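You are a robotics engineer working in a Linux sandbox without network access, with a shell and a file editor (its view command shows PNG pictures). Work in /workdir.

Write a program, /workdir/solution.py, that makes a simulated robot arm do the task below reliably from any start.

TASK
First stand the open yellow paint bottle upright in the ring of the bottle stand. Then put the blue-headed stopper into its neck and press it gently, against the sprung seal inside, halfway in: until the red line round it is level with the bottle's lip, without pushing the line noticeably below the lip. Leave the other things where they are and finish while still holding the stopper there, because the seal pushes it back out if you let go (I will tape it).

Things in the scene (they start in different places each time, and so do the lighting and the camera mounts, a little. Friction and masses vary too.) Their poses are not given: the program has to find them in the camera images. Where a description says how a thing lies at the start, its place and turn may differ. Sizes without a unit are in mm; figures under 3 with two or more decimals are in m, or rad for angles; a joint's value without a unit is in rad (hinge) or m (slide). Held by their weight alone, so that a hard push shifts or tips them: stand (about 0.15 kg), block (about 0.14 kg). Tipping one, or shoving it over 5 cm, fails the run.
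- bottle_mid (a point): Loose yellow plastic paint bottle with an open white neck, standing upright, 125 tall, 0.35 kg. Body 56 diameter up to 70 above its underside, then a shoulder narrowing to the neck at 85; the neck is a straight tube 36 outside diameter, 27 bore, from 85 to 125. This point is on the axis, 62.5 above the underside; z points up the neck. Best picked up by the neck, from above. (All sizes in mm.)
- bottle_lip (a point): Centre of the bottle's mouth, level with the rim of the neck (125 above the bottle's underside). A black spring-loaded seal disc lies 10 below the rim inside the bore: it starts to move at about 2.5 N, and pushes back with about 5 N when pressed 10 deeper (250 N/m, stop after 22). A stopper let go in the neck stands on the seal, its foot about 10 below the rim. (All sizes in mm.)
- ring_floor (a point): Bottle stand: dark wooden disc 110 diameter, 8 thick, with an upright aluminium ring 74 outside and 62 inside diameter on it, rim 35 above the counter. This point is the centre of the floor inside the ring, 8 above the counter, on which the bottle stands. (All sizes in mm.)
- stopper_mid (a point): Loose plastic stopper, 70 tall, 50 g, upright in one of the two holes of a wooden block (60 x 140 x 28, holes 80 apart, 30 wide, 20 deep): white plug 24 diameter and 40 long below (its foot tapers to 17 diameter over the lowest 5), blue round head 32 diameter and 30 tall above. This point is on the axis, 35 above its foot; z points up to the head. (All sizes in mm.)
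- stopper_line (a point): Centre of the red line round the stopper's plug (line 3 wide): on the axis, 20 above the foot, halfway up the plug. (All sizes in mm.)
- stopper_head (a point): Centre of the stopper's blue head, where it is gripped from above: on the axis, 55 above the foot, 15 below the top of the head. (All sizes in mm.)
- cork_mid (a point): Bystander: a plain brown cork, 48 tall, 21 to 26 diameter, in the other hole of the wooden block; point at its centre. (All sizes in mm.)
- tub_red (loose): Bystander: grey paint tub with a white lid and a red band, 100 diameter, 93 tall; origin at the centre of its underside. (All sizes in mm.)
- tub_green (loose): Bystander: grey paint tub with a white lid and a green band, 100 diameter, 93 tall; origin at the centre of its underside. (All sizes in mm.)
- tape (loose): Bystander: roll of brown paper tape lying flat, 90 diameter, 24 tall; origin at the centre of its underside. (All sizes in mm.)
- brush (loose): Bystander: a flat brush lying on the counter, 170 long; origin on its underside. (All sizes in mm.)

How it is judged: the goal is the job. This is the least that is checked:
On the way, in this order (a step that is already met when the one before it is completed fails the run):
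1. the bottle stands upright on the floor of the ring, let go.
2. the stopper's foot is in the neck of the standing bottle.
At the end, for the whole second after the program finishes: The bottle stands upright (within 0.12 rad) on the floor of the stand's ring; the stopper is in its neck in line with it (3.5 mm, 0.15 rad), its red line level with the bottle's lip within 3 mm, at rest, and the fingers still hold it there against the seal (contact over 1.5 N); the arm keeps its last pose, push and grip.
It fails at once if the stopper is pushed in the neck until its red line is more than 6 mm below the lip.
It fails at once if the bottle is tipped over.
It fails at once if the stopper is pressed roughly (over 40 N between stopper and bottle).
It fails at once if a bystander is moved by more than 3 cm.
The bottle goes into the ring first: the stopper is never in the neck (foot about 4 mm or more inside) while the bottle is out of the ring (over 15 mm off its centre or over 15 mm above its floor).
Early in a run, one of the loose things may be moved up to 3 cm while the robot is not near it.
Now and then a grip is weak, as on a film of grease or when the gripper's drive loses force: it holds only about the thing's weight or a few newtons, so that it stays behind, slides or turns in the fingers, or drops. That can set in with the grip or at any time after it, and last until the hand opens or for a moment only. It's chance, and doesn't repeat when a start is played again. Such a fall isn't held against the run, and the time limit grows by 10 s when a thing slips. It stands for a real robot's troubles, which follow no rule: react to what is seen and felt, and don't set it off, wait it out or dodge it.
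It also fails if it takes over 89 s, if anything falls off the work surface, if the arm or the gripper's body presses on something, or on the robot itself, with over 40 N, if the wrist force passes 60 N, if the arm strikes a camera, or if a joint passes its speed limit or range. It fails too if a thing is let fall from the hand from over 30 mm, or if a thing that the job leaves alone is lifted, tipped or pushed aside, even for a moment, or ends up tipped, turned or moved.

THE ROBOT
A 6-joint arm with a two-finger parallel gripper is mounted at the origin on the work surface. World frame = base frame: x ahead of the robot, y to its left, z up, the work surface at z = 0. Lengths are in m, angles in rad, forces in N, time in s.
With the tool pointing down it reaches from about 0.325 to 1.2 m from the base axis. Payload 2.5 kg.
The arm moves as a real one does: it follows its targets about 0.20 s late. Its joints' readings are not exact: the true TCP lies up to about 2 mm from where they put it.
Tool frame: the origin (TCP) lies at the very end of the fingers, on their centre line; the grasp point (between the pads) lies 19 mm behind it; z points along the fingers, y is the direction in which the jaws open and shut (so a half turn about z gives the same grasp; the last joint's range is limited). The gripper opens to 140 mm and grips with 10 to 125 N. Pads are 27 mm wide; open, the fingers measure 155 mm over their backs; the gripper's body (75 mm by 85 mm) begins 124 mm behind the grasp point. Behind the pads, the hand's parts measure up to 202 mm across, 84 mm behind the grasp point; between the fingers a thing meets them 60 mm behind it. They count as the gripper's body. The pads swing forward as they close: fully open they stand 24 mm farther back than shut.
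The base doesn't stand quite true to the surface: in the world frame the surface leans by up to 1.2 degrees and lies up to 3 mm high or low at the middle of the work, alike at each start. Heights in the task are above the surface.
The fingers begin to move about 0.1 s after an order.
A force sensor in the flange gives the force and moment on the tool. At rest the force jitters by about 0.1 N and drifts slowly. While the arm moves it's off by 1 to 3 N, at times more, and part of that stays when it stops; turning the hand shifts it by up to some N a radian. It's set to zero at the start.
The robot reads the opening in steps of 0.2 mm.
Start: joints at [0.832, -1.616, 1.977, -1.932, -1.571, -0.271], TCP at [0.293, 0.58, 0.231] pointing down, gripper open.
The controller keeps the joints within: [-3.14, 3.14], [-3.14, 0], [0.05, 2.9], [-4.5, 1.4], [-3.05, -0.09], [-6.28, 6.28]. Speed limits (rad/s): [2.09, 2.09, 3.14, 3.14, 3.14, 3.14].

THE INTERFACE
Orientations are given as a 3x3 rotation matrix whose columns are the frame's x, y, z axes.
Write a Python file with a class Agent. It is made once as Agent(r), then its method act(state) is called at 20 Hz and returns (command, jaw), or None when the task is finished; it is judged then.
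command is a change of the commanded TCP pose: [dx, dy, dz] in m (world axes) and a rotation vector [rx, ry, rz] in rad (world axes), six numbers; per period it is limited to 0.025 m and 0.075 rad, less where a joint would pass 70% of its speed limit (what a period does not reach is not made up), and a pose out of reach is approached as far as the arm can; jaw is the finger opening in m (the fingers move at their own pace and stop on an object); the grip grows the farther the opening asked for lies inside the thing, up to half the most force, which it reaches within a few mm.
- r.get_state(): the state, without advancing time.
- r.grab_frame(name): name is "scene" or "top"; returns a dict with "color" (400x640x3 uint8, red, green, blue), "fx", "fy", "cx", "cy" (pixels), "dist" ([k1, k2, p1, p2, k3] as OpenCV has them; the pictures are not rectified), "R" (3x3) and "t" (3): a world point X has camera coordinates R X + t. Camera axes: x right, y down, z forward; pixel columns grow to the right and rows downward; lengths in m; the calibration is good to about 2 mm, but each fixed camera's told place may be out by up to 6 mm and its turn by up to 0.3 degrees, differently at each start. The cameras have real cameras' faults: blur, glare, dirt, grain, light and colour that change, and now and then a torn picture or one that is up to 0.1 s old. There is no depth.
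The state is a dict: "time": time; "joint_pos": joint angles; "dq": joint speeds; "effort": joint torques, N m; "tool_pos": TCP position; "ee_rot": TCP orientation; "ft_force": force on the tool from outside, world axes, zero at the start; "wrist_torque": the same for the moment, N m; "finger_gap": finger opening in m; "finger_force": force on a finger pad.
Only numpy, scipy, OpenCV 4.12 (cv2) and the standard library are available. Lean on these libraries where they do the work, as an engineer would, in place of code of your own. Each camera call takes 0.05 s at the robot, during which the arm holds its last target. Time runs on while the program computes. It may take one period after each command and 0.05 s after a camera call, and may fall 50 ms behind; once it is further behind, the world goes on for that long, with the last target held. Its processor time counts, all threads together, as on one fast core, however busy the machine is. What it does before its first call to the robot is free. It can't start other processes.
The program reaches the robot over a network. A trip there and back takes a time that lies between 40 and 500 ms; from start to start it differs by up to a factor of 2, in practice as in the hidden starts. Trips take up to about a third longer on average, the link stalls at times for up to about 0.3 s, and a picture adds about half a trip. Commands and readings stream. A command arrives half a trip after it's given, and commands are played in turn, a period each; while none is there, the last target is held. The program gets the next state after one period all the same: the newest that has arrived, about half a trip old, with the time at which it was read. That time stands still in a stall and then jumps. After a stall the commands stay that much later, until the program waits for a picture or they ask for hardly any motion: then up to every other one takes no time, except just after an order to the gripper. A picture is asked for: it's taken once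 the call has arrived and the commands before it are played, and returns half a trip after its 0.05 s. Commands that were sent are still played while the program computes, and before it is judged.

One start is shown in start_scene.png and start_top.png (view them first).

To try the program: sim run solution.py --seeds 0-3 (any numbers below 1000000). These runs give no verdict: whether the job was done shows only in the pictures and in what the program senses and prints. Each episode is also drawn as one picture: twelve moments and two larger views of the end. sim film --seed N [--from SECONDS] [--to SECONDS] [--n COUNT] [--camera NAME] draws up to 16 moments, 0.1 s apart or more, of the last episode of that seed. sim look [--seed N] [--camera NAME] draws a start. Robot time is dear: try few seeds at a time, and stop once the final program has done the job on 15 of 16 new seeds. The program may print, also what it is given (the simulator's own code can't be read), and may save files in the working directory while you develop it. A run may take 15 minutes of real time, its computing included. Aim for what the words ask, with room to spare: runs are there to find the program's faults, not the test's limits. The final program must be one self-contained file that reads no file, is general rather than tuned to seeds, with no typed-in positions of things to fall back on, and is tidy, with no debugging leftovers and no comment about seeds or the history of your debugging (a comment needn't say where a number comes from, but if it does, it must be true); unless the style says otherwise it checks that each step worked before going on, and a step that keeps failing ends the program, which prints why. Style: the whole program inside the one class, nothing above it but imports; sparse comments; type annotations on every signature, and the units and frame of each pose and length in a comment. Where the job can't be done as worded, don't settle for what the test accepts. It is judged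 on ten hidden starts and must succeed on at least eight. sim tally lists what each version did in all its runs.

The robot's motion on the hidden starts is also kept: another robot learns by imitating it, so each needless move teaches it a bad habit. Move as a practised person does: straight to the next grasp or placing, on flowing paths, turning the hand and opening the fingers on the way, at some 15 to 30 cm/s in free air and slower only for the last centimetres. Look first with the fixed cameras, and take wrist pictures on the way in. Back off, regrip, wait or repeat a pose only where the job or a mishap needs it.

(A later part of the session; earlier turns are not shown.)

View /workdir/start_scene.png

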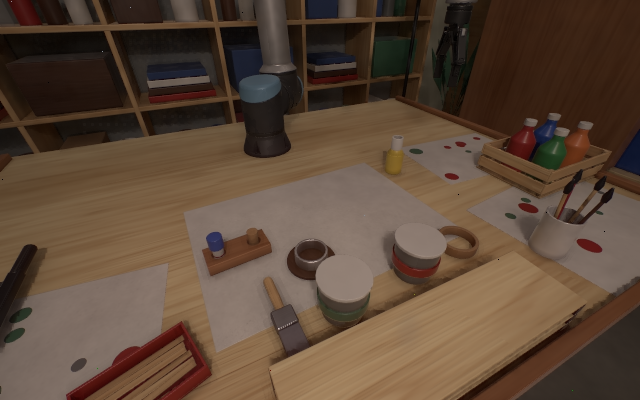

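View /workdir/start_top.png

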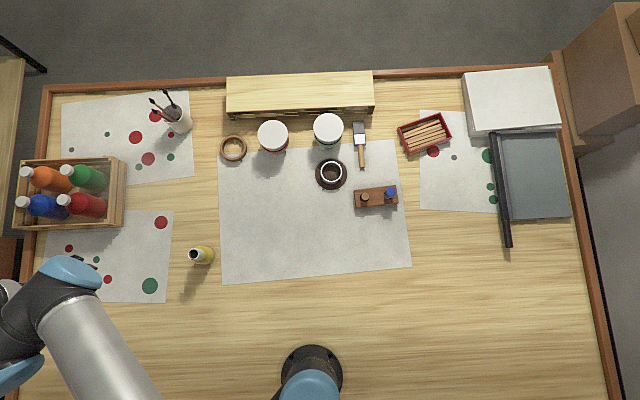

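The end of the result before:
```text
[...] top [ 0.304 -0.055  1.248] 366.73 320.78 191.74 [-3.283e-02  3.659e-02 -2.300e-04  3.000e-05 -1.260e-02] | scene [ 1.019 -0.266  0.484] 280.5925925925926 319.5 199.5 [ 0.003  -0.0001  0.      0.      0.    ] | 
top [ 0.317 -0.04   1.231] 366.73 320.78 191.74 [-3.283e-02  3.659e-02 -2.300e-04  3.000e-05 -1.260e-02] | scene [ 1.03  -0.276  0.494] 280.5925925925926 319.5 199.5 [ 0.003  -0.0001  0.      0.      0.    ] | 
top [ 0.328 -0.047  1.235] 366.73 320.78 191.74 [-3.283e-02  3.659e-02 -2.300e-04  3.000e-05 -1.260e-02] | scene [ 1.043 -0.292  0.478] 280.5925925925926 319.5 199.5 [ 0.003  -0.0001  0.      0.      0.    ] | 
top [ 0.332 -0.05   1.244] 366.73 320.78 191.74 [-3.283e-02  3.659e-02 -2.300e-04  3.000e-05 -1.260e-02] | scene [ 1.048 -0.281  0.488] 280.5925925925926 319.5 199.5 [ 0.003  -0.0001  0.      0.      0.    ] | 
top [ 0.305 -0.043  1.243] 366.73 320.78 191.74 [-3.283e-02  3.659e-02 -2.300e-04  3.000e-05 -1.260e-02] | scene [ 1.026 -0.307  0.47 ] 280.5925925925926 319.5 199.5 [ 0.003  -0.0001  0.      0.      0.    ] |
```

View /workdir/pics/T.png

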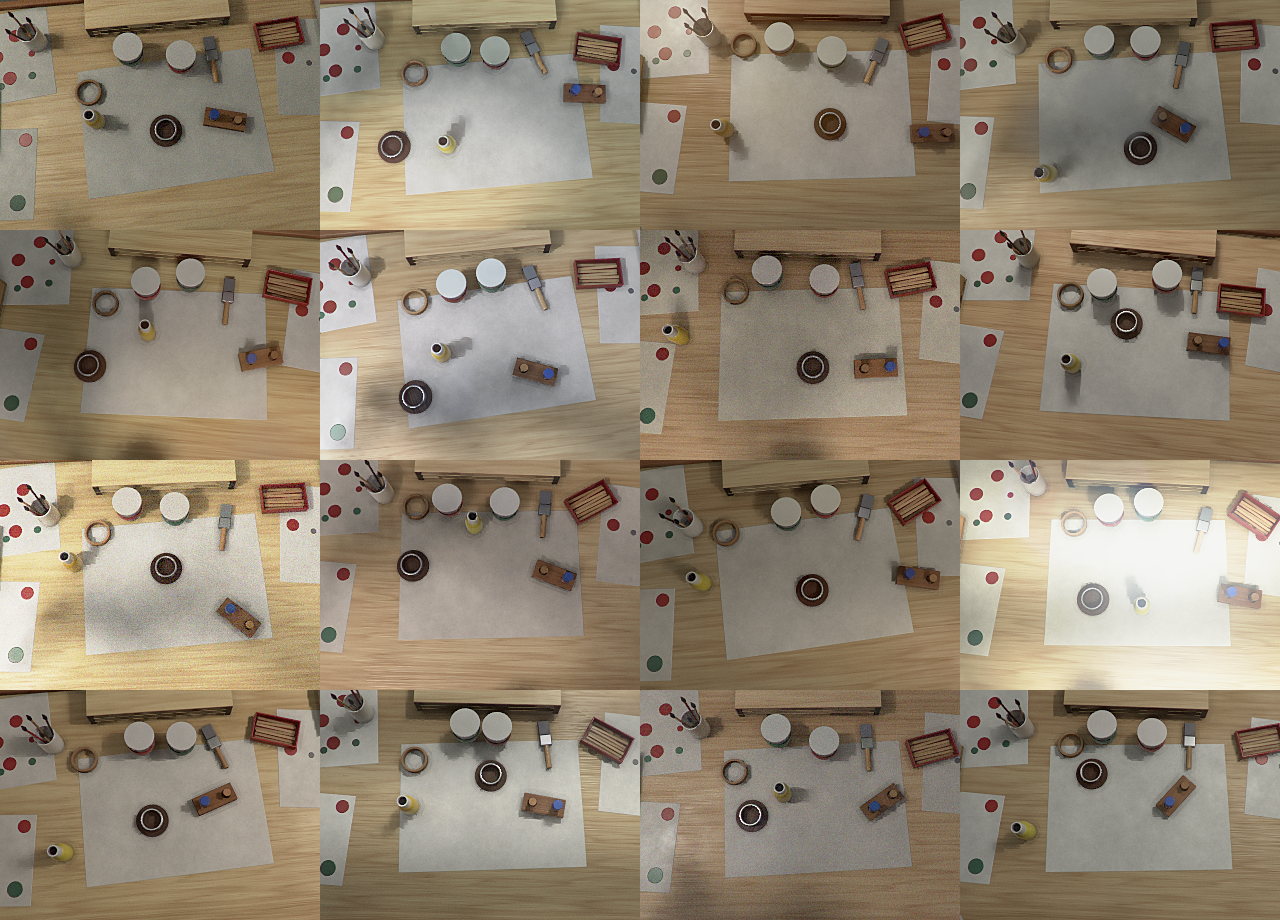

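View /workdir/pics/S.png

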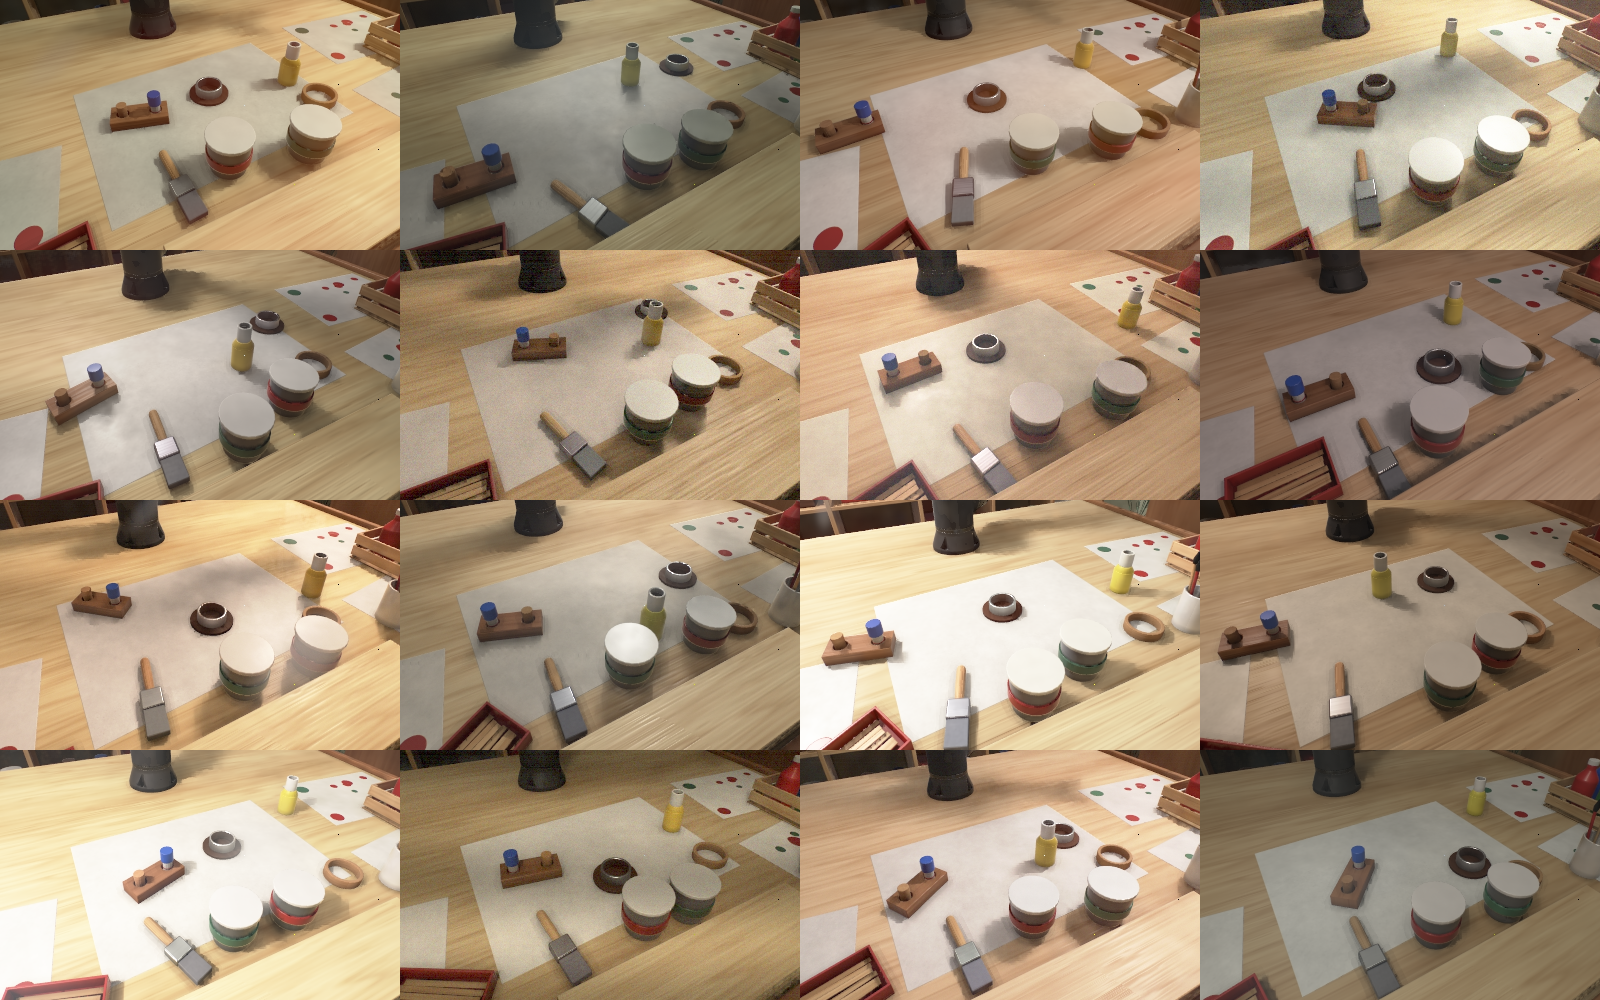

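```bash
cd /workdir; cat > dev/z.py <<'E'
import pickle,glob,cv2,numpy as np
fs=sorted(glob.glob('/workdir/data/cap*.pkl'))
rows=[]
for i in (1,11,6):
    st,fr=pickle.load(open(fs[i],'rb'))
    rows.append(cv2.resize(fr[0]['color'][165:265,160:460,::-1],None,fx=5,fy=5,interpolation=cv2.INTER_CUBIC))
cv2.imwrite('/workdir/pics/T.png',np.vstack(rows))
rows=[]
for i in (4,12,0):
    st,fr=pickle.load(open(fs[i],'rb'))
    rows.append(cv2.resize(fr[1]['color'][130:260,150:450,::-1],None,fx=5,fy=5,interpolation=cv2.INTER_CUBIC))
cv2.imwrite('/workdir/pics/S.png',np.vstack(rows))
E
python3 dev/z.py
```

View /workdir/pics/T.png

View /workdir/pics/S.png

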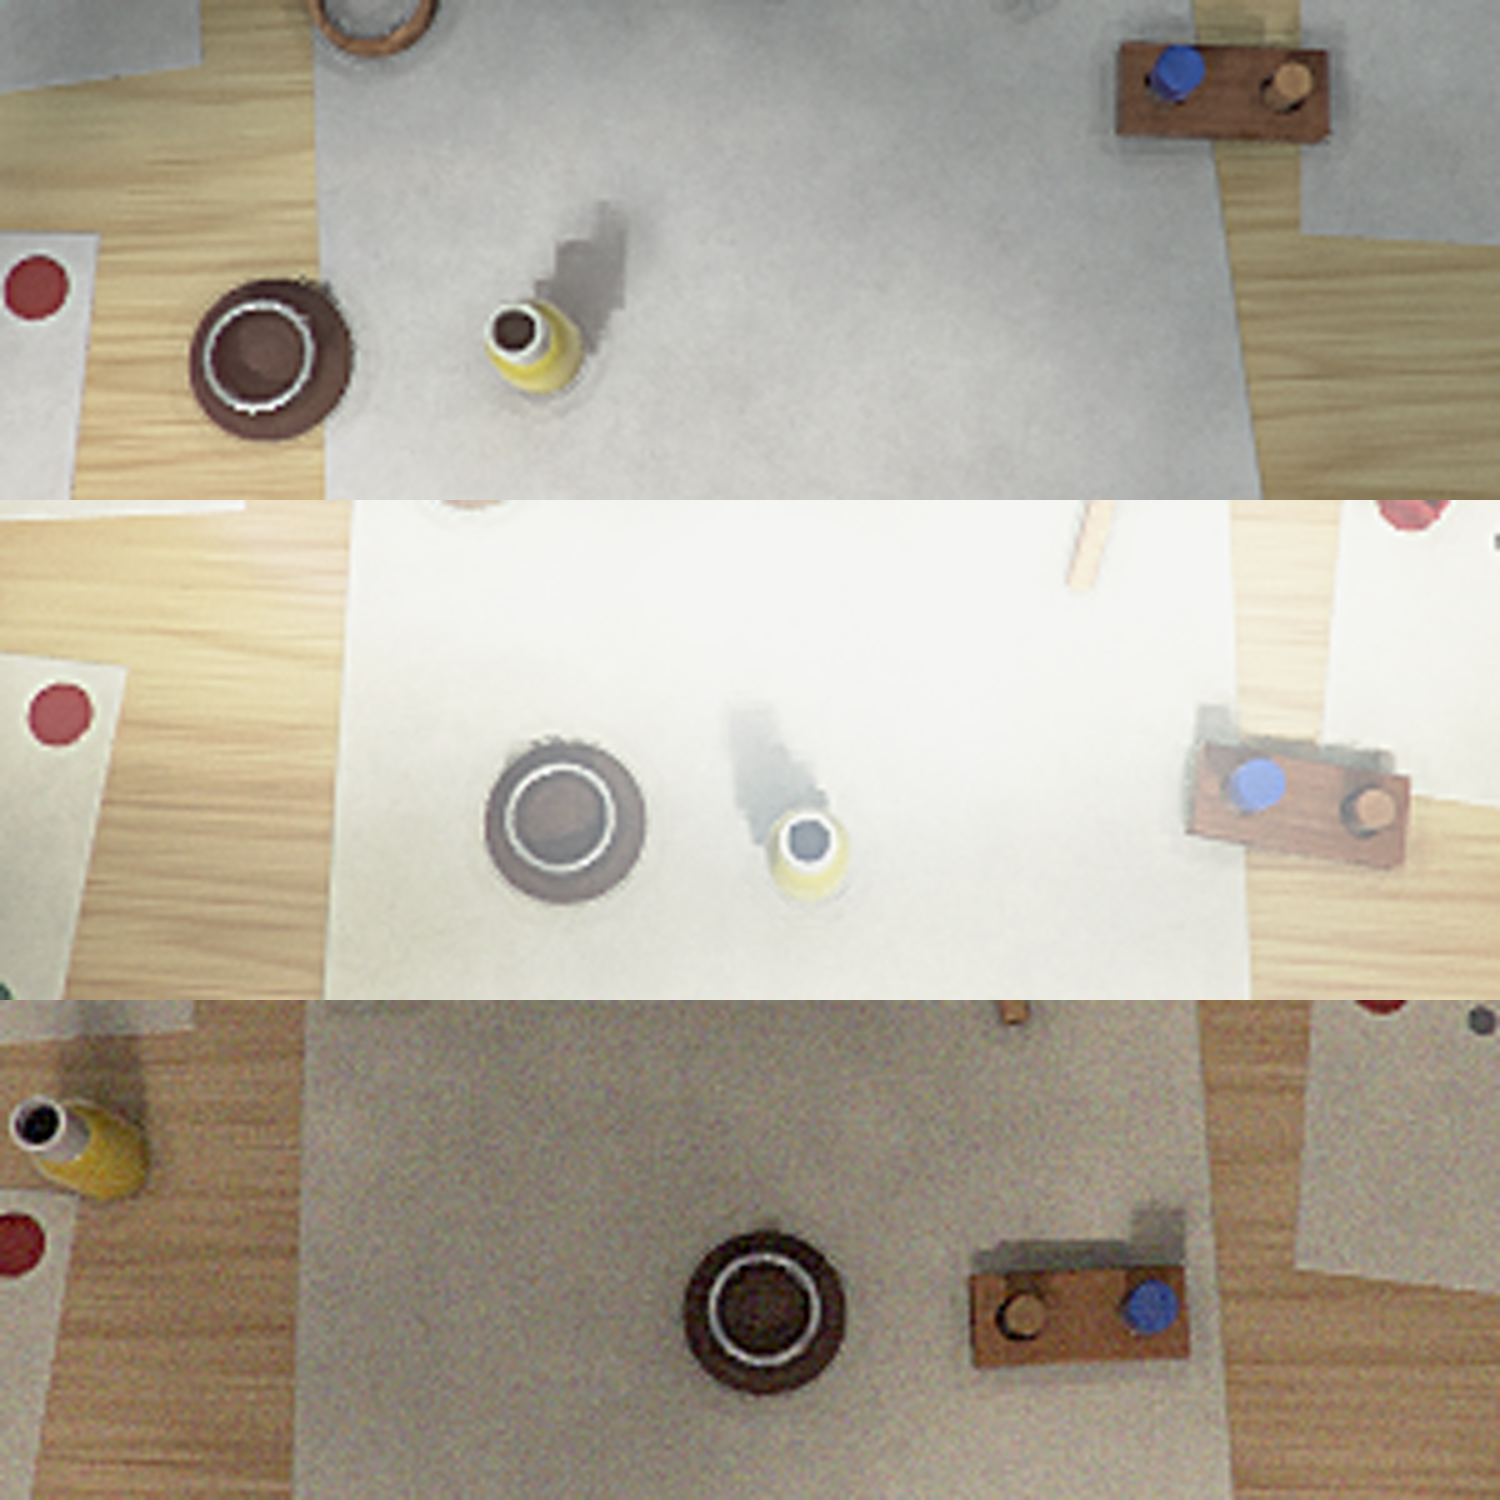

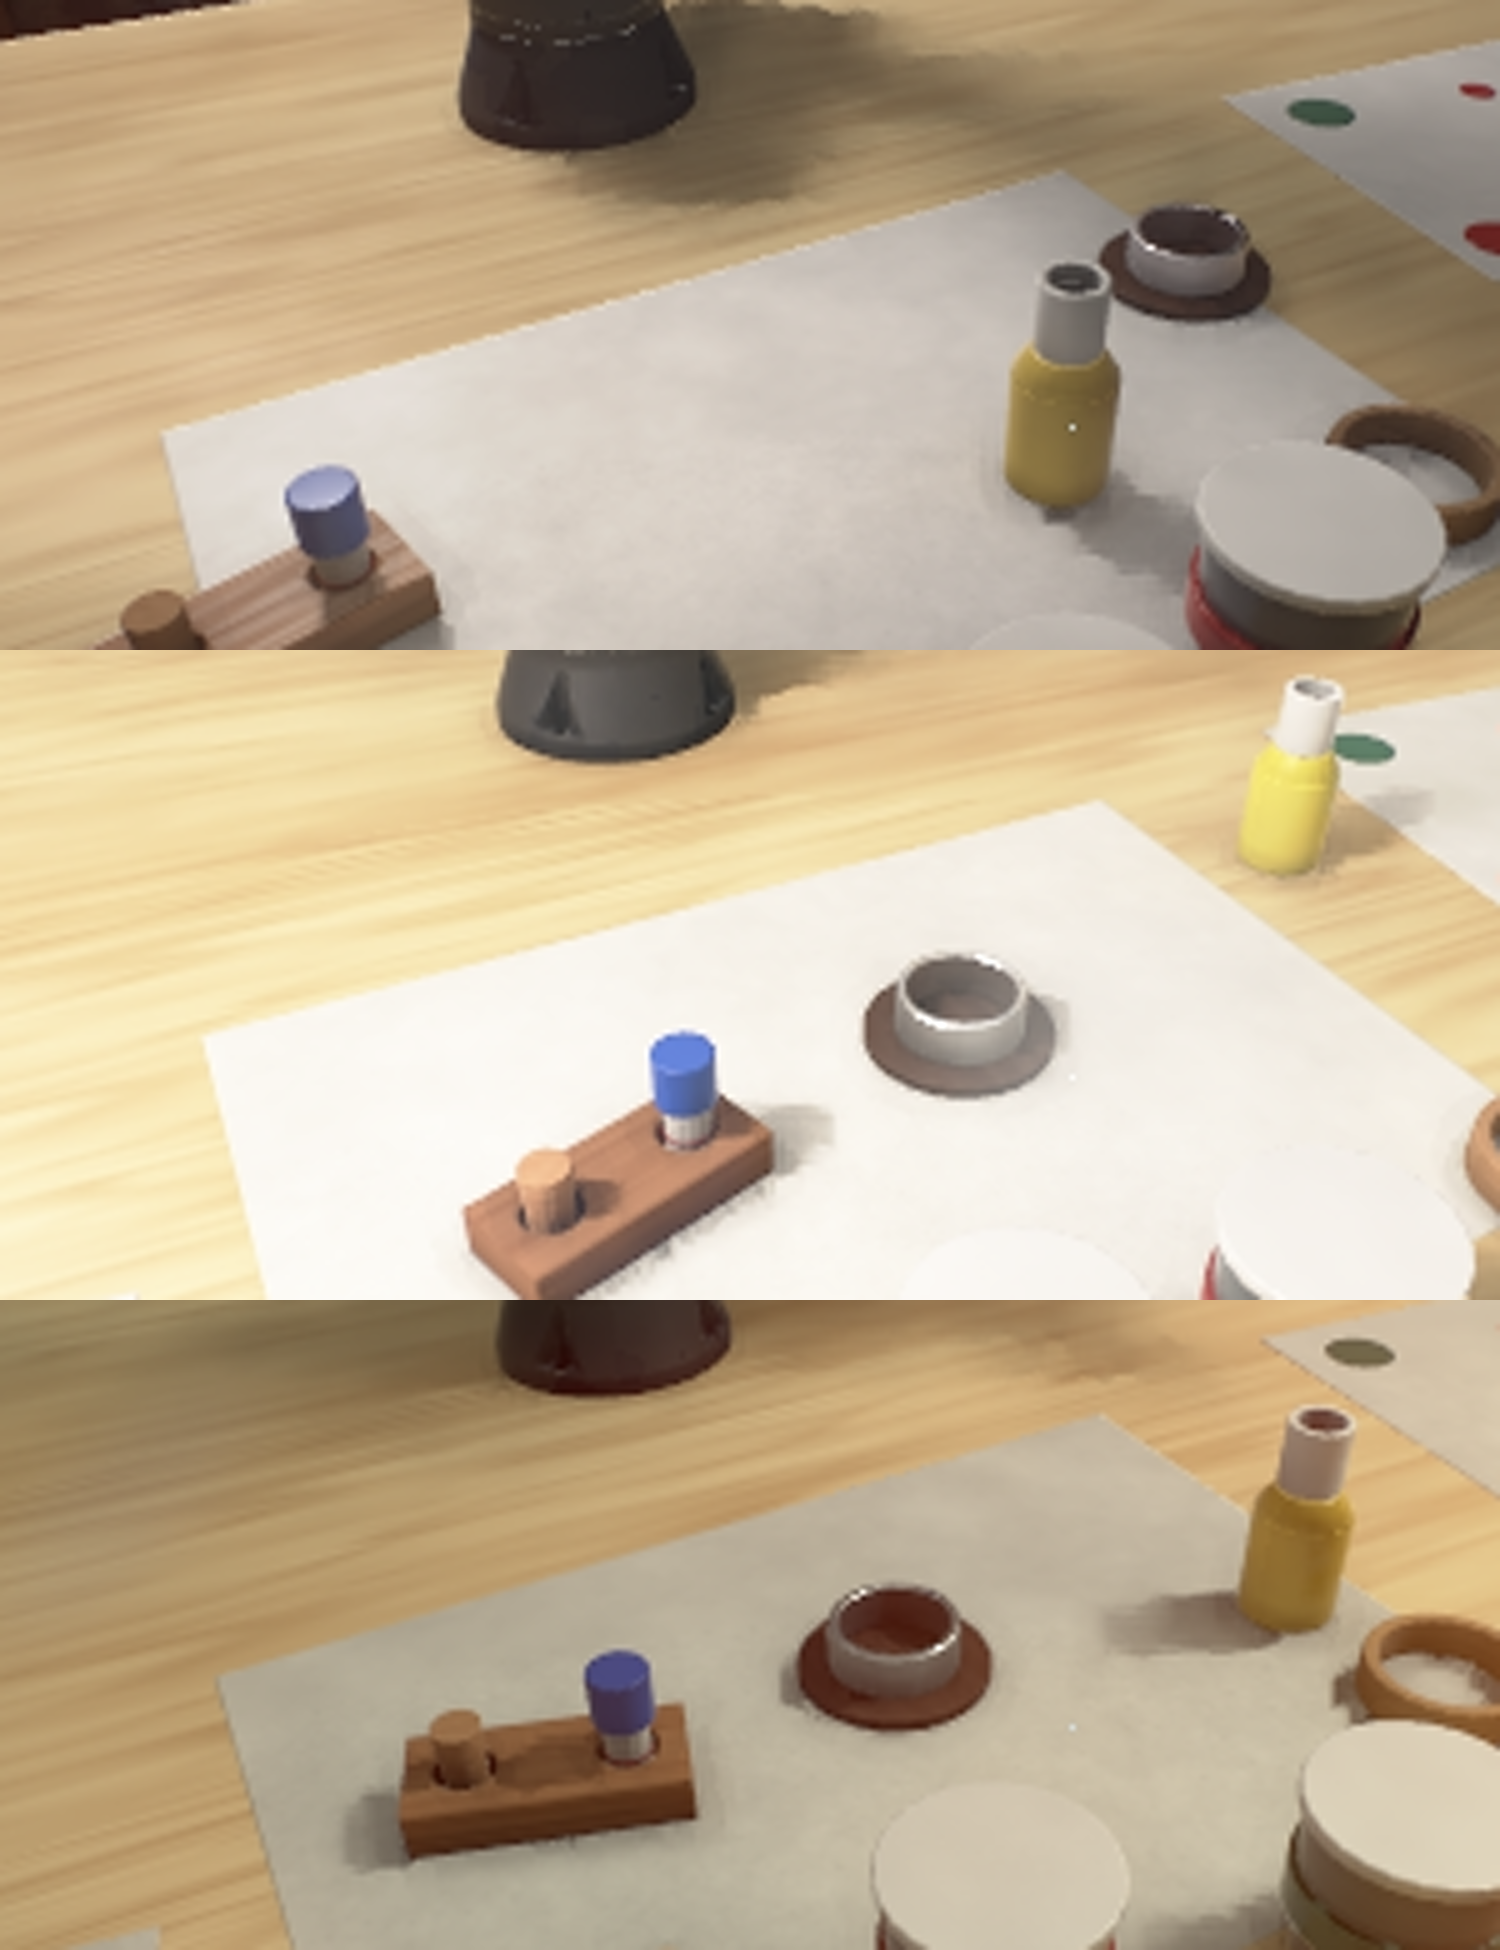

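```bash
cd /workdir; cat > dev/vis.py <<'E'
import cv2, numpy as np
from scipy.ndimage import maximum_filter
UP=np.array([0,0,1.])
LIGHT=np.array([1,1,1.])/3**.5; BLUE=np.array([-1,-1,2.])/6**.5; YELLOW=np.array([.4,.6,-1.])/1.23; ANY=np.zeros(3)
# profile (z, r) mm; bore (r, z_floor); circles (r,z,hint); walls (z0,z1,hint); ref
SH={
 'bottle':dict(profile=[(0,28),(70,28),(78,25),(85,18),(125,18)],bore=(13.5,115),ref=60,
     circles=[(13.5,125,-LIGHT),(18,125,ANY),(28,1,YELLOW),(18,85,-YELLOW)],walls=[(4,68,28,YELLOW),(89,122,18,ANY)]),
 'stand':dict(profile=[(0,55),(8,55),(8.01,37),(35,37)],bore=(31,8),ref=20,
     circles=[(31,35,-LIGHT),(37,35,LIGHT),(55,8,-LIGHT),(55,0,-LIGHT),(37,8,LIGHT)],walls=[(10,33,37,ANY)]),
 'stopper':dict(profile=[(0,8.5),(5,12),(40,12),(40.01,16),(70,16)],bore=(0,70),ref=55,
     circles=[(16,70,BLUE),(16,40,BLUE)],walls=[(42,68,16,BLUE)]),
 'tub':dict(profile=[(0,45),(85,48),(85.01,50),(93,50)],bore=(0,93),ref=93,
     circles=[(50,93,ANY)],walls=[]),
}
def proj(f,X):
    c=X@f['R'].T+f['t']; x=c[...,0]/c[...,2]; y=c[...,1]/c[...,2]
    k1,k2,p1,p2,k3=f['dist']; r=x*x+y*y; s=1+r*(k1+r*(k2+r*k3))
    return np.stack([f['fx']*(x*s+2*p1*x*y+p2*(r+2*x*x))+f['cx'],f['fy']*(y*s+p1*(r+2*y*y)+2*p2*x*y)+f['cy']],-1)
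def inside(name,base,axis,X):
    s=SH[name]; d=(X-base)*1e3; z=d@axis; r=np.sqrt(np.maximum((d*d).sum(-1)-z*z,0))
    p=np.array(s['profile'])
    return (r<np.interp(z,p[:,0],p[:,1],left=0,right=0)-.1)&~((r<s['bore'][0]+.1)&(z>s['bore'][1]))
def outline(f,name,base,axis,others=()):
    s=SH[name]; eye=-f['R'].T@f['t']
    v=eye-base; side=np.cross(axis,v); side/=np.linalg.norm(side); front=np.cross(side,axis)
    px=np.linalg.norm(v)/f['fx']*1e3
    P=[];Q=[];H=[]
    for r,z,h in s['circles']:
        a=np.linspace(0,2*np.pi,4*int(np.ceil(2*np.pi*r/px/4)),endpoint=False)[:,None]
        rad=np.cos(a)*front+np.sin(a)*side; tan=np.cos(a)*side-np.sin(a)*front
        p=base+1e-3*(z*axis+r*rad)
        if z==0 or (name,z) in (('bottle',1),('bottle',85),('stopper',40)) or (name,r,z)==('stand',37,8): keep=((eye-p)*rad).sum(1)>0
        elif name=='stopper' or (name,r)==('stand',55): keep=((eye-p)*rad).sum(1)<=0
        else: keep=np.ones(len(p),bool)
        P.append(p[keep]);Q.append(np.stack([tan,rad],1)[keep]);H.append(np.tile(h,(keep.sum(),1)))
    steep=np.linalg.norm(np.cross(axis,v))/np.linalg.norm(v)
    for z0,z1,r,h in s['walls']:
        z=np.arange(z0,z1,px/steep)[:,None]
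        for sg in (-1,1):
            P.append(base+1e-3*(z*axis+sg*r*side));Q.append(np.tile([axis,sg*side],(len(z),1,1)));H.append(np.tile(h,(len(z),1)))
    P=np.vstack(P);Q=np.vstack(Q);H=np.vstack(H)
    ray=eye-P; ray/=np.linalg.norm(ray,axis=1)[:,None]
    X=P[:,None]+ray[:,None]*np.geomspace(.002,.3,40)[:,None]
    vis=~inside(name,base,axis,X).any(1)
    n0=vis.sum()
    for o in others: vis&=~inside(*o,X).any(1)
    P,Q,H=P[vis],Q[vis],H[vis]
    u=proj(f,P); t=proj(f,P+1e-4*Q[:,0])-u; o=proj(f,P+1e-4*Q[:,1])-u
    n=np.stack([t[:,1],-t[:,0]],1); n/=np.linalg.norm(n,axis=1)[:,None]; n*=-np.sign((n*o).sum(1))[:,None]
    return u,n,H
def prep(f):
    im=cv2.GaussianBlur(f['color'].astype(np.float32),(0,0),.7)
    f['im']=im
    f['gx']=cv2.Sobel(im,-1,1,0,scale=1/8); f['gy']=cv2.Sobel(im,-1,0,1,scale=1/8)
def resp(f,u,n,H,sh):
    m=(u[None]+sh[:,None]).astype(np.float32)
    gx=cv2.remap(f['gx'],m,None,cv2.INTER_CUBIC); gy=cv2.remap(f['gy'],m,None,cv2.INTER_CUBIC)
    n=n.astype(np.float32);H=H.astype(np.float32)
    g=gx*n[:,:1]+gy*n[:,1:]; t=gx*n[:,1:]-gy*n[:,:1]
    free=~H.any(1)
    a=np.where(free,np.sqrt(np.einsum('snc,snc->sn',g,g)),np.einsum('snc,nc->sn',g,H))
    b=np.where(free,np.sqrt(np.einsum('snc,snc->sn',t,t)),np.einsum('snc,nc->sn',t,H))
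    return a,b
def grid(r,st):
    a=np.arange(-r,r+st/2,st); return np.stack(np.meshgrid(a,a),-1).reshape(-1,2)
def fit(f,name,base,axis=UP,reach=6,others=()):
    u,n,H=outline(f,name,base,axis,others)
    sh=grid(reach,1.); a,b=resp(f,u,n,H,sh)
    d=sh[np.argmax((a/np.sqrt(a*a+b*b+16)).mean(1))]
    for r,st in ((1,.25),(.2,.05)):
        sh=d+grid(r,st); a,b=resp(f,u,n,H,sh)
        k=np.argmax(np.arcsinh(a/4).mean(1)); d=sh[k]
    a,b=a[k],b[k]
    good=(a>1.5)&(a>2*np.abs(b))
    ref=base+1e-3*SH[name]['ref']*axis
    return proj(f,ref)+d,good.mean(),u+d,good
def backproj(f,uv,z):
    K=np.array([[f['fx'],0,f['cx']],[0,f['fy'],f['cy']],[0,0,1]])
    p=cv2.undistortPoints(np.array(uv,float).reshape(1,1,2),K,f['dist']).ravel()
    d=f['R'].T@np.r_[p,1]; e=-f['R'].T@f['t']
    return e+d*(z-e[2])/d[2]
XS=np.arange(.3,.92,.005);YS=np.arange(-.52,.56,.005)
G=np.stack(np.meshgrid(XS,YS,indexing='ij'),-1)
CUES={'bottle':[('top',125,-LIGHT,10),('top',55,YELLOW,20),('scene',40,YELLOW,22)],
 'stand':[('top',10,-LIGHT,40),('scene',10,-LIGHT,40)],
 'stopper':[('top',70,BLUE,14),('scene',63,BLUE,16)],
 'tub':[('top',93,LIGHT+BLUE,35),('scene',93,LIGHT+BLUE,35)]}
def cands(F,name,K=5):
    tot=0
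    for cam,z,h,r in CUES[name]:
        f=F[cam]
        m=proj(f,np.dstack([G,np.full(G.shape[:2],z*1e-3)])).astype(np.float32)
        o=cv2.remap(f['im'],m,None,cv2.INTER_LINEAR,borderMode=cv2.BORDER_REPLICATE)@h.astype(np.float32)
        s=r/5/1.6
        d=cv2.GaussianBlur(o,(0,0),s)-cv2.GaussianBlur(o,(0,0),2*s)
        tot=tot+np.log(np.maximum(cv2.dilate(d,np.ones((3,3))),0)+1)
    tot=cv2.GaussianBlur(tot,(0,0),1)
    i=np.argwhere(tot==maximum_filter(tot,9)); i=i[np.argsort(-tot[tuple(i.T)])[:K]]
    return G[tuple(i.T)],tot[tuple(i.T)]
E
cat > dev/t1.py <<'E'
import sys; sys.path.insert(0,'/workdir/dev')
from vis import *
import pickle,glob,time
np.set_printoptions(precision=1,suppress=True,linewidth=200)
cv2.setNumThreads(1)
fs=sorted(glob.glob('/workdir/data/cap*.pkl'))
tiles=[];out=[]
for j,fn in enumerate(fs):
    st,fr=pickle.load(open(fn,'rb'))
    t=time.time()
    F={'top':fr[0],'scene':fr[1]}
    for f in fr: prep(f)
    row=[]
    for name in SH:
        c,s=cands(F,name,4 if name!='tub' else 6); res=[]
        for p,sc in zip(c,s):
            base=np.r_[p,.008 if name=='stopper' else 0]
            r=[fit(F[k],name,base) for k in F]
            res.append((r[0][1]+r[1][1],base,r,sc))
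        o=np.argsort([-r[0] for r in res]); q,base,r,sc=res[o[0]]
        z=base[2]+SH[name]['ref']*1e-3
        P=[backproj(F[k],r[i][0],z) for i,k in enumerate(F)]
        r2=[fit(fr[2+i],name,base) for i in range(2)]
        print(j,name,'rank',o[0],'cue',s[:3],'q %.2f %.2f'%(r[0][1],r[1][1]),'next',['%.2f %.2f'%(res[k][2][0][1],res[k][2][1][1]) for k in o[1:3]],P[0][:2]*1e3,(P[1]-P[0])[:2]*1e3,'rep',10*(r2[0][0]-r[0][0]),10*(r2[1][0]-r[1][0]))
        for i,k in enumerate(F):
            c=np.round(r[i][0]).astype(int)-24
            im=cv2.resize(cv2.getRectSubPix(F[k]['color'],(49,49),(float(c[0]+24),float(c[1]+24)))[...,::-1],None,fx=4,fy=4,interpolation=cv2.INTER_CUBIC)
            for u,g in zip(r[i][2],r[i][3]):
                x,y=np.round((u-c+.5)*4-.5).astype(int)
                if 0<=x<195 and 0<=y<195: im[y,x]=(0,255,0) if g else (0,0,255)
            row.append(im)
    tiles.append(np.hstack(row)); print(time.time()-t)
cv2.imwrite('/workdir/pics/T.png',np.vstack(tiles[:8]));cv2.imwrite('/workdir/pics/S.png',np.vstack(tiles[8:16]))
E
python3 dev/t1.py
```

View /workdir/pics/T.png

```text
0 bottle rank 0 cue [8.6 7.1 6.9] q 0.88 0.84 next ['0.30 0.32', '0.29 0.24'] [551.4 242.1] [-19.5   4.3] rep [ 4.5 12. ] [ 0.5 -0.5]
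0 stand rank 0 cue [8.5 7.9 7.8] q 1.00 0.76 next ['0.35 0.31', '0.16 0.29'] [494.2   9. ] [-11.   2.] rep [0. 0.] [0. 0.]
0 stopper rank 0 cue [6.4 4.5 4.3] q 1.00 1.00 next ['0.34 0.67', '0.47 0.27'] [ 521.5 -154.8] [-8.7  1.9] rep [ 0.  -0.5] [0. 0.]
0 tub rank 0 cue [7.9 7.6 7.4] q 1.00 0.87 next ['1.00 0.83', '0.42 0.51'] [774.2 108.7] [-9.5  2.1] rep [0.5 0. ] [0. 0.]
0.2906031608581543
1 bottle rank 0 cue [9.  7.3 7.1] q 0.93 0.81 next ['0.30 0.21', '0.22 0.26'] [438.1 143.9] [ 1.6 -6.2] rep [0. 0.] [0. 0.]
1 stand rank 0 cue [8.3 7.6 7.4] q 0.96 0.69 next ['0.31 0.32', '0.29 0.31'] [440.7 331.3] [-0.1 -8.9] rep [0. 0.] [0.  0.5]
1 stopper rank 0 cue [6.4 4.2 3.6] q 1.00 1.00 next ['0.14 0.67', '0.13 0.42'] [ 599.  -284.3] [  8.9 -10.5] rep [0. 0.] [0. 0.]
1 tub rank 1 cue [7.  6.7 6.4] q 1.00 0.90 next ['1.00 0.80', '0.45 0.50'] [755.2 105.5] [  6.3 -10.6] rep [-0.5  0. ] [0. 0.]
0.25132274627685547
2 bottle rank 0 cue [7.6 7.  6.6] q 0.89 0.80 next ['0.44 0.27', '0.22 0.30'] [461.  297.9] [-7.8  6.6] rep [0. 0.] [0. 0.]
2 stand rank 0 cue [8.5 7.8 7.6] q 1.00 0.75 next ['0.30 0.22', '0.32 0.13'] [486.5 -56.8] [-1.4  3.8] rep [0. 0.] [-0.5  0.5]
2 stopper rank 0 cue [6.5 3.8 3.6] q 1.00 1.00 next ['0.59 0.14', '0.29 0.21'] [ 458.3 -359. ] [-1.2  5.7] rep [0. 0.] [0. 0.]
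2 tub rank 0 cue [8.  7.4 7.1] q 1.00 0.90 next ['0.92 0.88', '0.39 0.42'] [764.  117.9] [-3.5  3.5] rep [0. 0.] [0. 0.]
0.2452714443206787
3 bottle rank 0 cue [7.3 7.  6.7] q 0.86 0.72 next ['0.49 0.24', '0.27 0.27'] [352.  253.3] [-34.2  16.6] rep [0. 0.] [0. 1.]
3 stand rank 1 cue [8.1 8.  7.7] q 0.78 0.76 next ['0.29 0.34', '0.31 0.27'] [423.1 -46.5] [-11.7   1.1] rep [0. 0.] [0. 0.]
3 stopper rank 0 cue [6.  4.  3.8] q 1.00 1.00 next ['0.53 0.29', '0.39 0.27'] [ 482.4 -190.8] [-17.5  -0.5] rep [0. 0.] [-0.5  0.5]
3 tub rank 0 cue [8.2 8.2 7.1] q 1.00 0.97 next ['1.00 0.97', '0.55 0.38'] [776.7  79.2] [-11.6   4.7] rep [0. 0.] [0.5 1. ]
0.2639486789703369
4 bottle rank 0 cue [9.2 7.3 6.9] q 0.90 0.87 next ['0.20 0.25', '0.25 0.11'] [570.8  82.1] [-10.2   8.1] rep [0. 0.] [0. 0.]
4 stand rank 2 cue [7.9 7.9 7.7] q 0.99 0.65 next ['0.27 0.29', '0.25 0.28'] [439.6 267.5] [-13.3   9.1] rep [0. 0.] [0. 0.]
4 stopper rank 0 cue [5.9 4.2 4. ] q 1.00 0.98 next ['0.65 0.33', '0.14 0.44'] [ 500.6 -267.5] [-3.6 -0.4] rep [0. 0.] [0.5 0. ]
4 tub rank 1 cue [7.5 7.5 7.1] q 1.00 0.97 next ['0.98 0.85', '0.55 0.43'] [769.2 -48.2] [0.3 4.9] rep [0. 0.] [0. 0.]
0.27309727668762207
5 bottle rank 0 cue [9.1 7.4 7.3] q 0.93 0.86 next ['0.29 0.19', '0.20 0.21'] [516.6 152.7] [-5.9  5.2] rep [0. 0.] [-1. -1.]
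5 stand rank 1 cue [7.9 7.8 7.7] q 0.34 0.19 next ['0.25 0.26', '0.16 0.25'] [528.3 153.7] [-37.5 -12.8] rep [-0.5  0. ] [-6. 15.]
5 stopper rank 0 cue [6.8 4.  3.9] q 1.00 1.00 next ['0.42 0.36', '0.37 0.29'] [ 411.2 -185.2] [-3.9 -0.9] rep [0. 0.] [-0.5 -1. ]
5 tub rank 0 cue [8.5 8.4 7.2] q 1.00 0.96 next ['1.00 0.88', '0.32 0.48'] [757.1 -36.4] [2.9 1.3] rep [0. 0.] [0.  0.5]
0.27373170852661133
6 bottle rank 0 cue [8.8 7.5 7.3] q 0.97 0.66 next ['0.35 0.22', '0.35 0.19'] [557.6 424.5] [-8.5 13.1] rep [0.5 0. ] [0.  0.5]
6 stand rank 0 cue [8.3 8.3 8.1] q 1.00 0.85 next ['1.00 0.79', '0.30 0.34'] [463.6 -29.2] [-3.9  5. ] rep [-0.5  0. ] [0.  0.5]
6 stopper rank 0 cue [6.5 4.5 4.4] q 1.00 1.00 next ['0.79 0.35', '0.44 0.27'] [ 466.8 -276.5] [-1.   2.7] rep [0. 0.] [0. 0.]
6 tub rank 1 cue [7.7 7.5 6.9] q 1.00 0.96 next ['1.00 0.91', '0.36 0.52'] [745.5 -60.7] [1.8 3.1] rep [ 0.  -0.5] [-0.5 -0.5]
0.24812817573547363
7 bottle rank 0 cue [9.  7.2 7. ] q 0.94 0.89 next ['0.26 0.15', '0.26 0.09'] [444.5 188.3] [-8.7 13.1] rep [1. 0.] [0. 0.]
7 stand rank 0 cue [7.9 7.8 7.3] q 1.00 0.79 next ['0.32 0.34', '0.27 0.23'] [605.6  26.5] [-5.1  5.5] rep [0. 0.] [0. 1.]
7 stopper rank 0 cue [6.5 4.  3.8] q 1.00 1.00 next ['0.39 0.42', '0.56 0.13'] [ 557.5 -295.4] [-4.   3.4] rep [0. 0.] [0. 0.]
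7 tub rank 0 cue [7.9 7.7 6.8] q 1.00 0.96 next ['0.98 0.84', '0.24 0.49'] [764.6 -92.8] [0.2 2.4] rep [0. 0.] [0. 0.]
0.26369309425354004
8 bottle rank 0 cue [8.1 7.9 7.6] q 0.82 0.63 next ['0.36 0.17', '0.26 0.16'] [602.6 325.7] [-25.8   6.9] rep [8.5 6. ] [0. 0.]
8 stand rank 0 cue [9.  8.1 8. ] q 1.00 0.80 next ['0.32 0.33', '0.26 0.20'] [573.5   7.4] [-16.6   3.1] rep [-0.5 -1. ] [0. 0.]
8 stopper rank 0 cue [6.5 4.7 4.2] q 1.00 1.00 next ['0.62 0.31', '0.21 0.25'] [ 419.5 -195.3] [-14.9  -0.4] rep [ 2.5 -1. ] [0. 0.]
8 tub rank 1 cue [8.  7.9 7.4] q 1.00 0.84 next ['1.00 0.51', '0.40 0.42'] [791.  127.3] [-15.1   3.9] rep [-0.5  0.5] [0. 0.]
0.2533752918243408
9 bottle rank 0 cue [8.9 6.7 6.4] q 0.93 0.75 next ['0.22 0.41', '0.46 0.11'] [685.3  39.5] [-4.1  6.5] rep [ 0.  -0.5] [0. 0.]
9 stand rank 0 cue [8.2 7.7 7.6] q 0.98 0.75 next ['0.28 0.35', '0.29 0.28'] [538.3 246.8] [-7.3  9.9] rep [ 0.  -0.5] [0. 0.]
9 stopper rank 0 cue [6.4 4.6 4.3] q 1.00 1.00 next ['0.35 0.50', '0.56 0.27'] [ 502.8 -274.6] [-0.3  4.2] rep [0. 0.] [0. 0.]
9 tub rank 0 cue [8.5 8.  6.5] q 1.00 1.00 next ['1.00 0.99', '0.51 0.44'] [745.4 -63.1] [1.3 6.2] rep [0. 0.] [1. 0.]
0.27202677726745605
10 bottle rank 0 cue [9.2 7.4 7.1] q 0.96 0.82 next ['0.19 0.28', '0.32 0.07'] [548.5 343.5] [0.2 1.2] rep [-0.5  0. ] [0. 0.]
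10 stand rank 0 cue [8.7 8.3 7.9] q 1.00 0.79 next ['0.32 0.30', '0.31 0.29'] [488.  -22.5] [7.1 0.9] rep [0. 0.] [0. 0.]
10 stopper rank 0 cue [6.8 4.9 4.3] q 1.00 0.96 next ['0.97 0.37', '0.41 0.64'] [ 502.7 -340.9] [6.7 3.8] rep [0. 0.] [0. 0.]
10 tub rank 0 cue [7.8 7.6 6.8] q 1.00 0.91 next ['1.00 0.85', '0.39 0.35'] [773.8 -94.9] [6.  1.6] rep [0.  0.5] [0.5 0. ]
0.2671341896057129
11 bottle rank 0 cue [7.4 7.  6.8] q 0.96 0.83 next ['0.24 0.31', '0.35 0.10'] [424.4 -39.6] [-5.6 -0.6] rep [0. 0.] [0. 0.]
11 stand rank 0 cue [8.3 7.6 7.6] q 1.00 0.75 next ['0.32 0.30', '0.24 0.32'] [438.7 126.8] [ 1.7 -3. ] rep [ 0.  -0.5] [0. 0.]
11 stopper rank 0 cue [6.4 4.2 3.9] q 1.00 1.00 next ['0.59 0.19', '0.41 0.35'] [ 481.3 -328.3] [ 2.1 -2.6] rep [0. 0.] [ 0.  -0.5]
11 tub rank 0 cue [7.4 7.3 6.6] q 1.00 0.78 next ['1.00 0.73', '0.26 0.34'] [765.5 -44.2] [ 4.1 -3.2] rep [0. 0.] [0. 0.]
0.24104952812194824
12 bottle rank 0 cue [9.1 8.1 8. ] q 0.96 0.83 next ['0.25 0.24', '0.21 0.22'] [405.  351.1] [-1.2 -7.2] rep [0. 0.] [0. 0.]
12 stand rank 0 cue [8.6 8.5 8.3] q 1.00 0.78 next ['0.31 0.45', '0.28 0.29'] [489.8  53.9] [ 3.2 -4.6] rep [0. 0.] [0.5 0. ]
12 stopper rank 0 cue [7.  4.8 4.3] q 1.00 1.00 next ['1.00 0.48', '0.26 0.51'] [ 530.8 -123.1] [ 2.7 -2.7] rep [0.  0.5] [ 0.  -1.5]
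12 tub rank 1 cue [8.  7.9 6.9] q 1.00 0.92 next ['1.00 0.68', '0.55 0.11'] [748.7 -64.6] [ 5.6 -5.1] rep [0. 0.] [1.  0.5]
0.25246095657348633
13 bottle rank 0 cue [9.7 7.2 7.2] q 0.96 0.87 next ['0.44 0.22', '0.30 0.26'] [501.6 256.4] [-8.3  2.4] rep [ 0.  -0.5] [0. 0.]
13 stand rank 0 cue [8.7 8.1 8.1] q 0.99 0.60 next ['0.36 0.32', '0.33 0.30'] [616.7 -11. ] [-2.6 -2.3] rep [0. 0.] [0. 0.]
13 stopper rank 0 cue [6.7 4.3 4.1] q 1.00 1.00 next ['1.00 0.30', '0.32 0.53'] [ 509.4 -230.7] [-3.4 -2.2] rep [0.5 0. ] [0.5 1. ]
13 tub rank 0 cue [7.8 7.4 6.9] q 1.00 0.83 next ['1.00 0.80', '0.48 0.51'] [762.1 -29. ] [ 0.2 -4.9] rep [0. 0.] [0.  0.5]
0.24594855308532715
14 bottle rank 0 cue [8.9 7.4 7.1] q 0.92 0.84 next ['0.29 0.24', '0.25 0.27'] [568.   90.4] [-12.3   2.9] rep [0.  1.5] [-1.  1.]
14 stand rank 0 cue [8.2 8.1 8. ] q 1.00 0.55 next ['0.24 0.33', '0.22 0.28'] [496.5 198.8] [-10.6  -2.6] rep [0. 0.] [-0.5  0. ]
14 stopper rank 0 cue [6.4 4.6 4.3] q 1.00 0.98 next ['0.56 0.21', '0.32 0.38'] [ 514.5 -211.7] [-10.4  -0.6] rep [1. 0.] [0.5 0. ]
14 tub rank 1 cue [8.  7.8 7. ] q 1.00 0.86 next ['1.00 0.83', '0.55 0.32'] [731.1 -51. ] [-7.2 -0.1] rep [-0.5  0. ] [0. 0.]
0.24800825119018555
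15 bottle rank 0 cue [8.7 7.2 7.1] q 0.92 0.77 next ['0.46 0.43', '0.25 0.20'] [417.3 353.6] [-9.6  2.3] rep [0. 0.] [0. 0.]
15 stand rank 0 cue [8.3 7.8 7.8] q 0.98 0.73 next ['0.25 0.36', '0.26 0.26'] [627.3 149. ] [-1.9 -5.3] rep [0. 1.] [0. 0.]
15 stopper rank 0 cue [6.4 4.4 4.2] q 1.00 1.00 next ['0.95 0.21', '0.50 0.39'] [ 525.8 -120. ] [-2.8 -3. ] rep [0. 0.] [0. 0.]
15 tub rank 0 cue [8.  7.6 7.1] q 1.00 0.95 next ['1.00 0.89', '0.59 0.32'] [776.  113.1] [-0.4 -5. ] rep [0. 0.] [0. 0.]
0.2538580894470215
```

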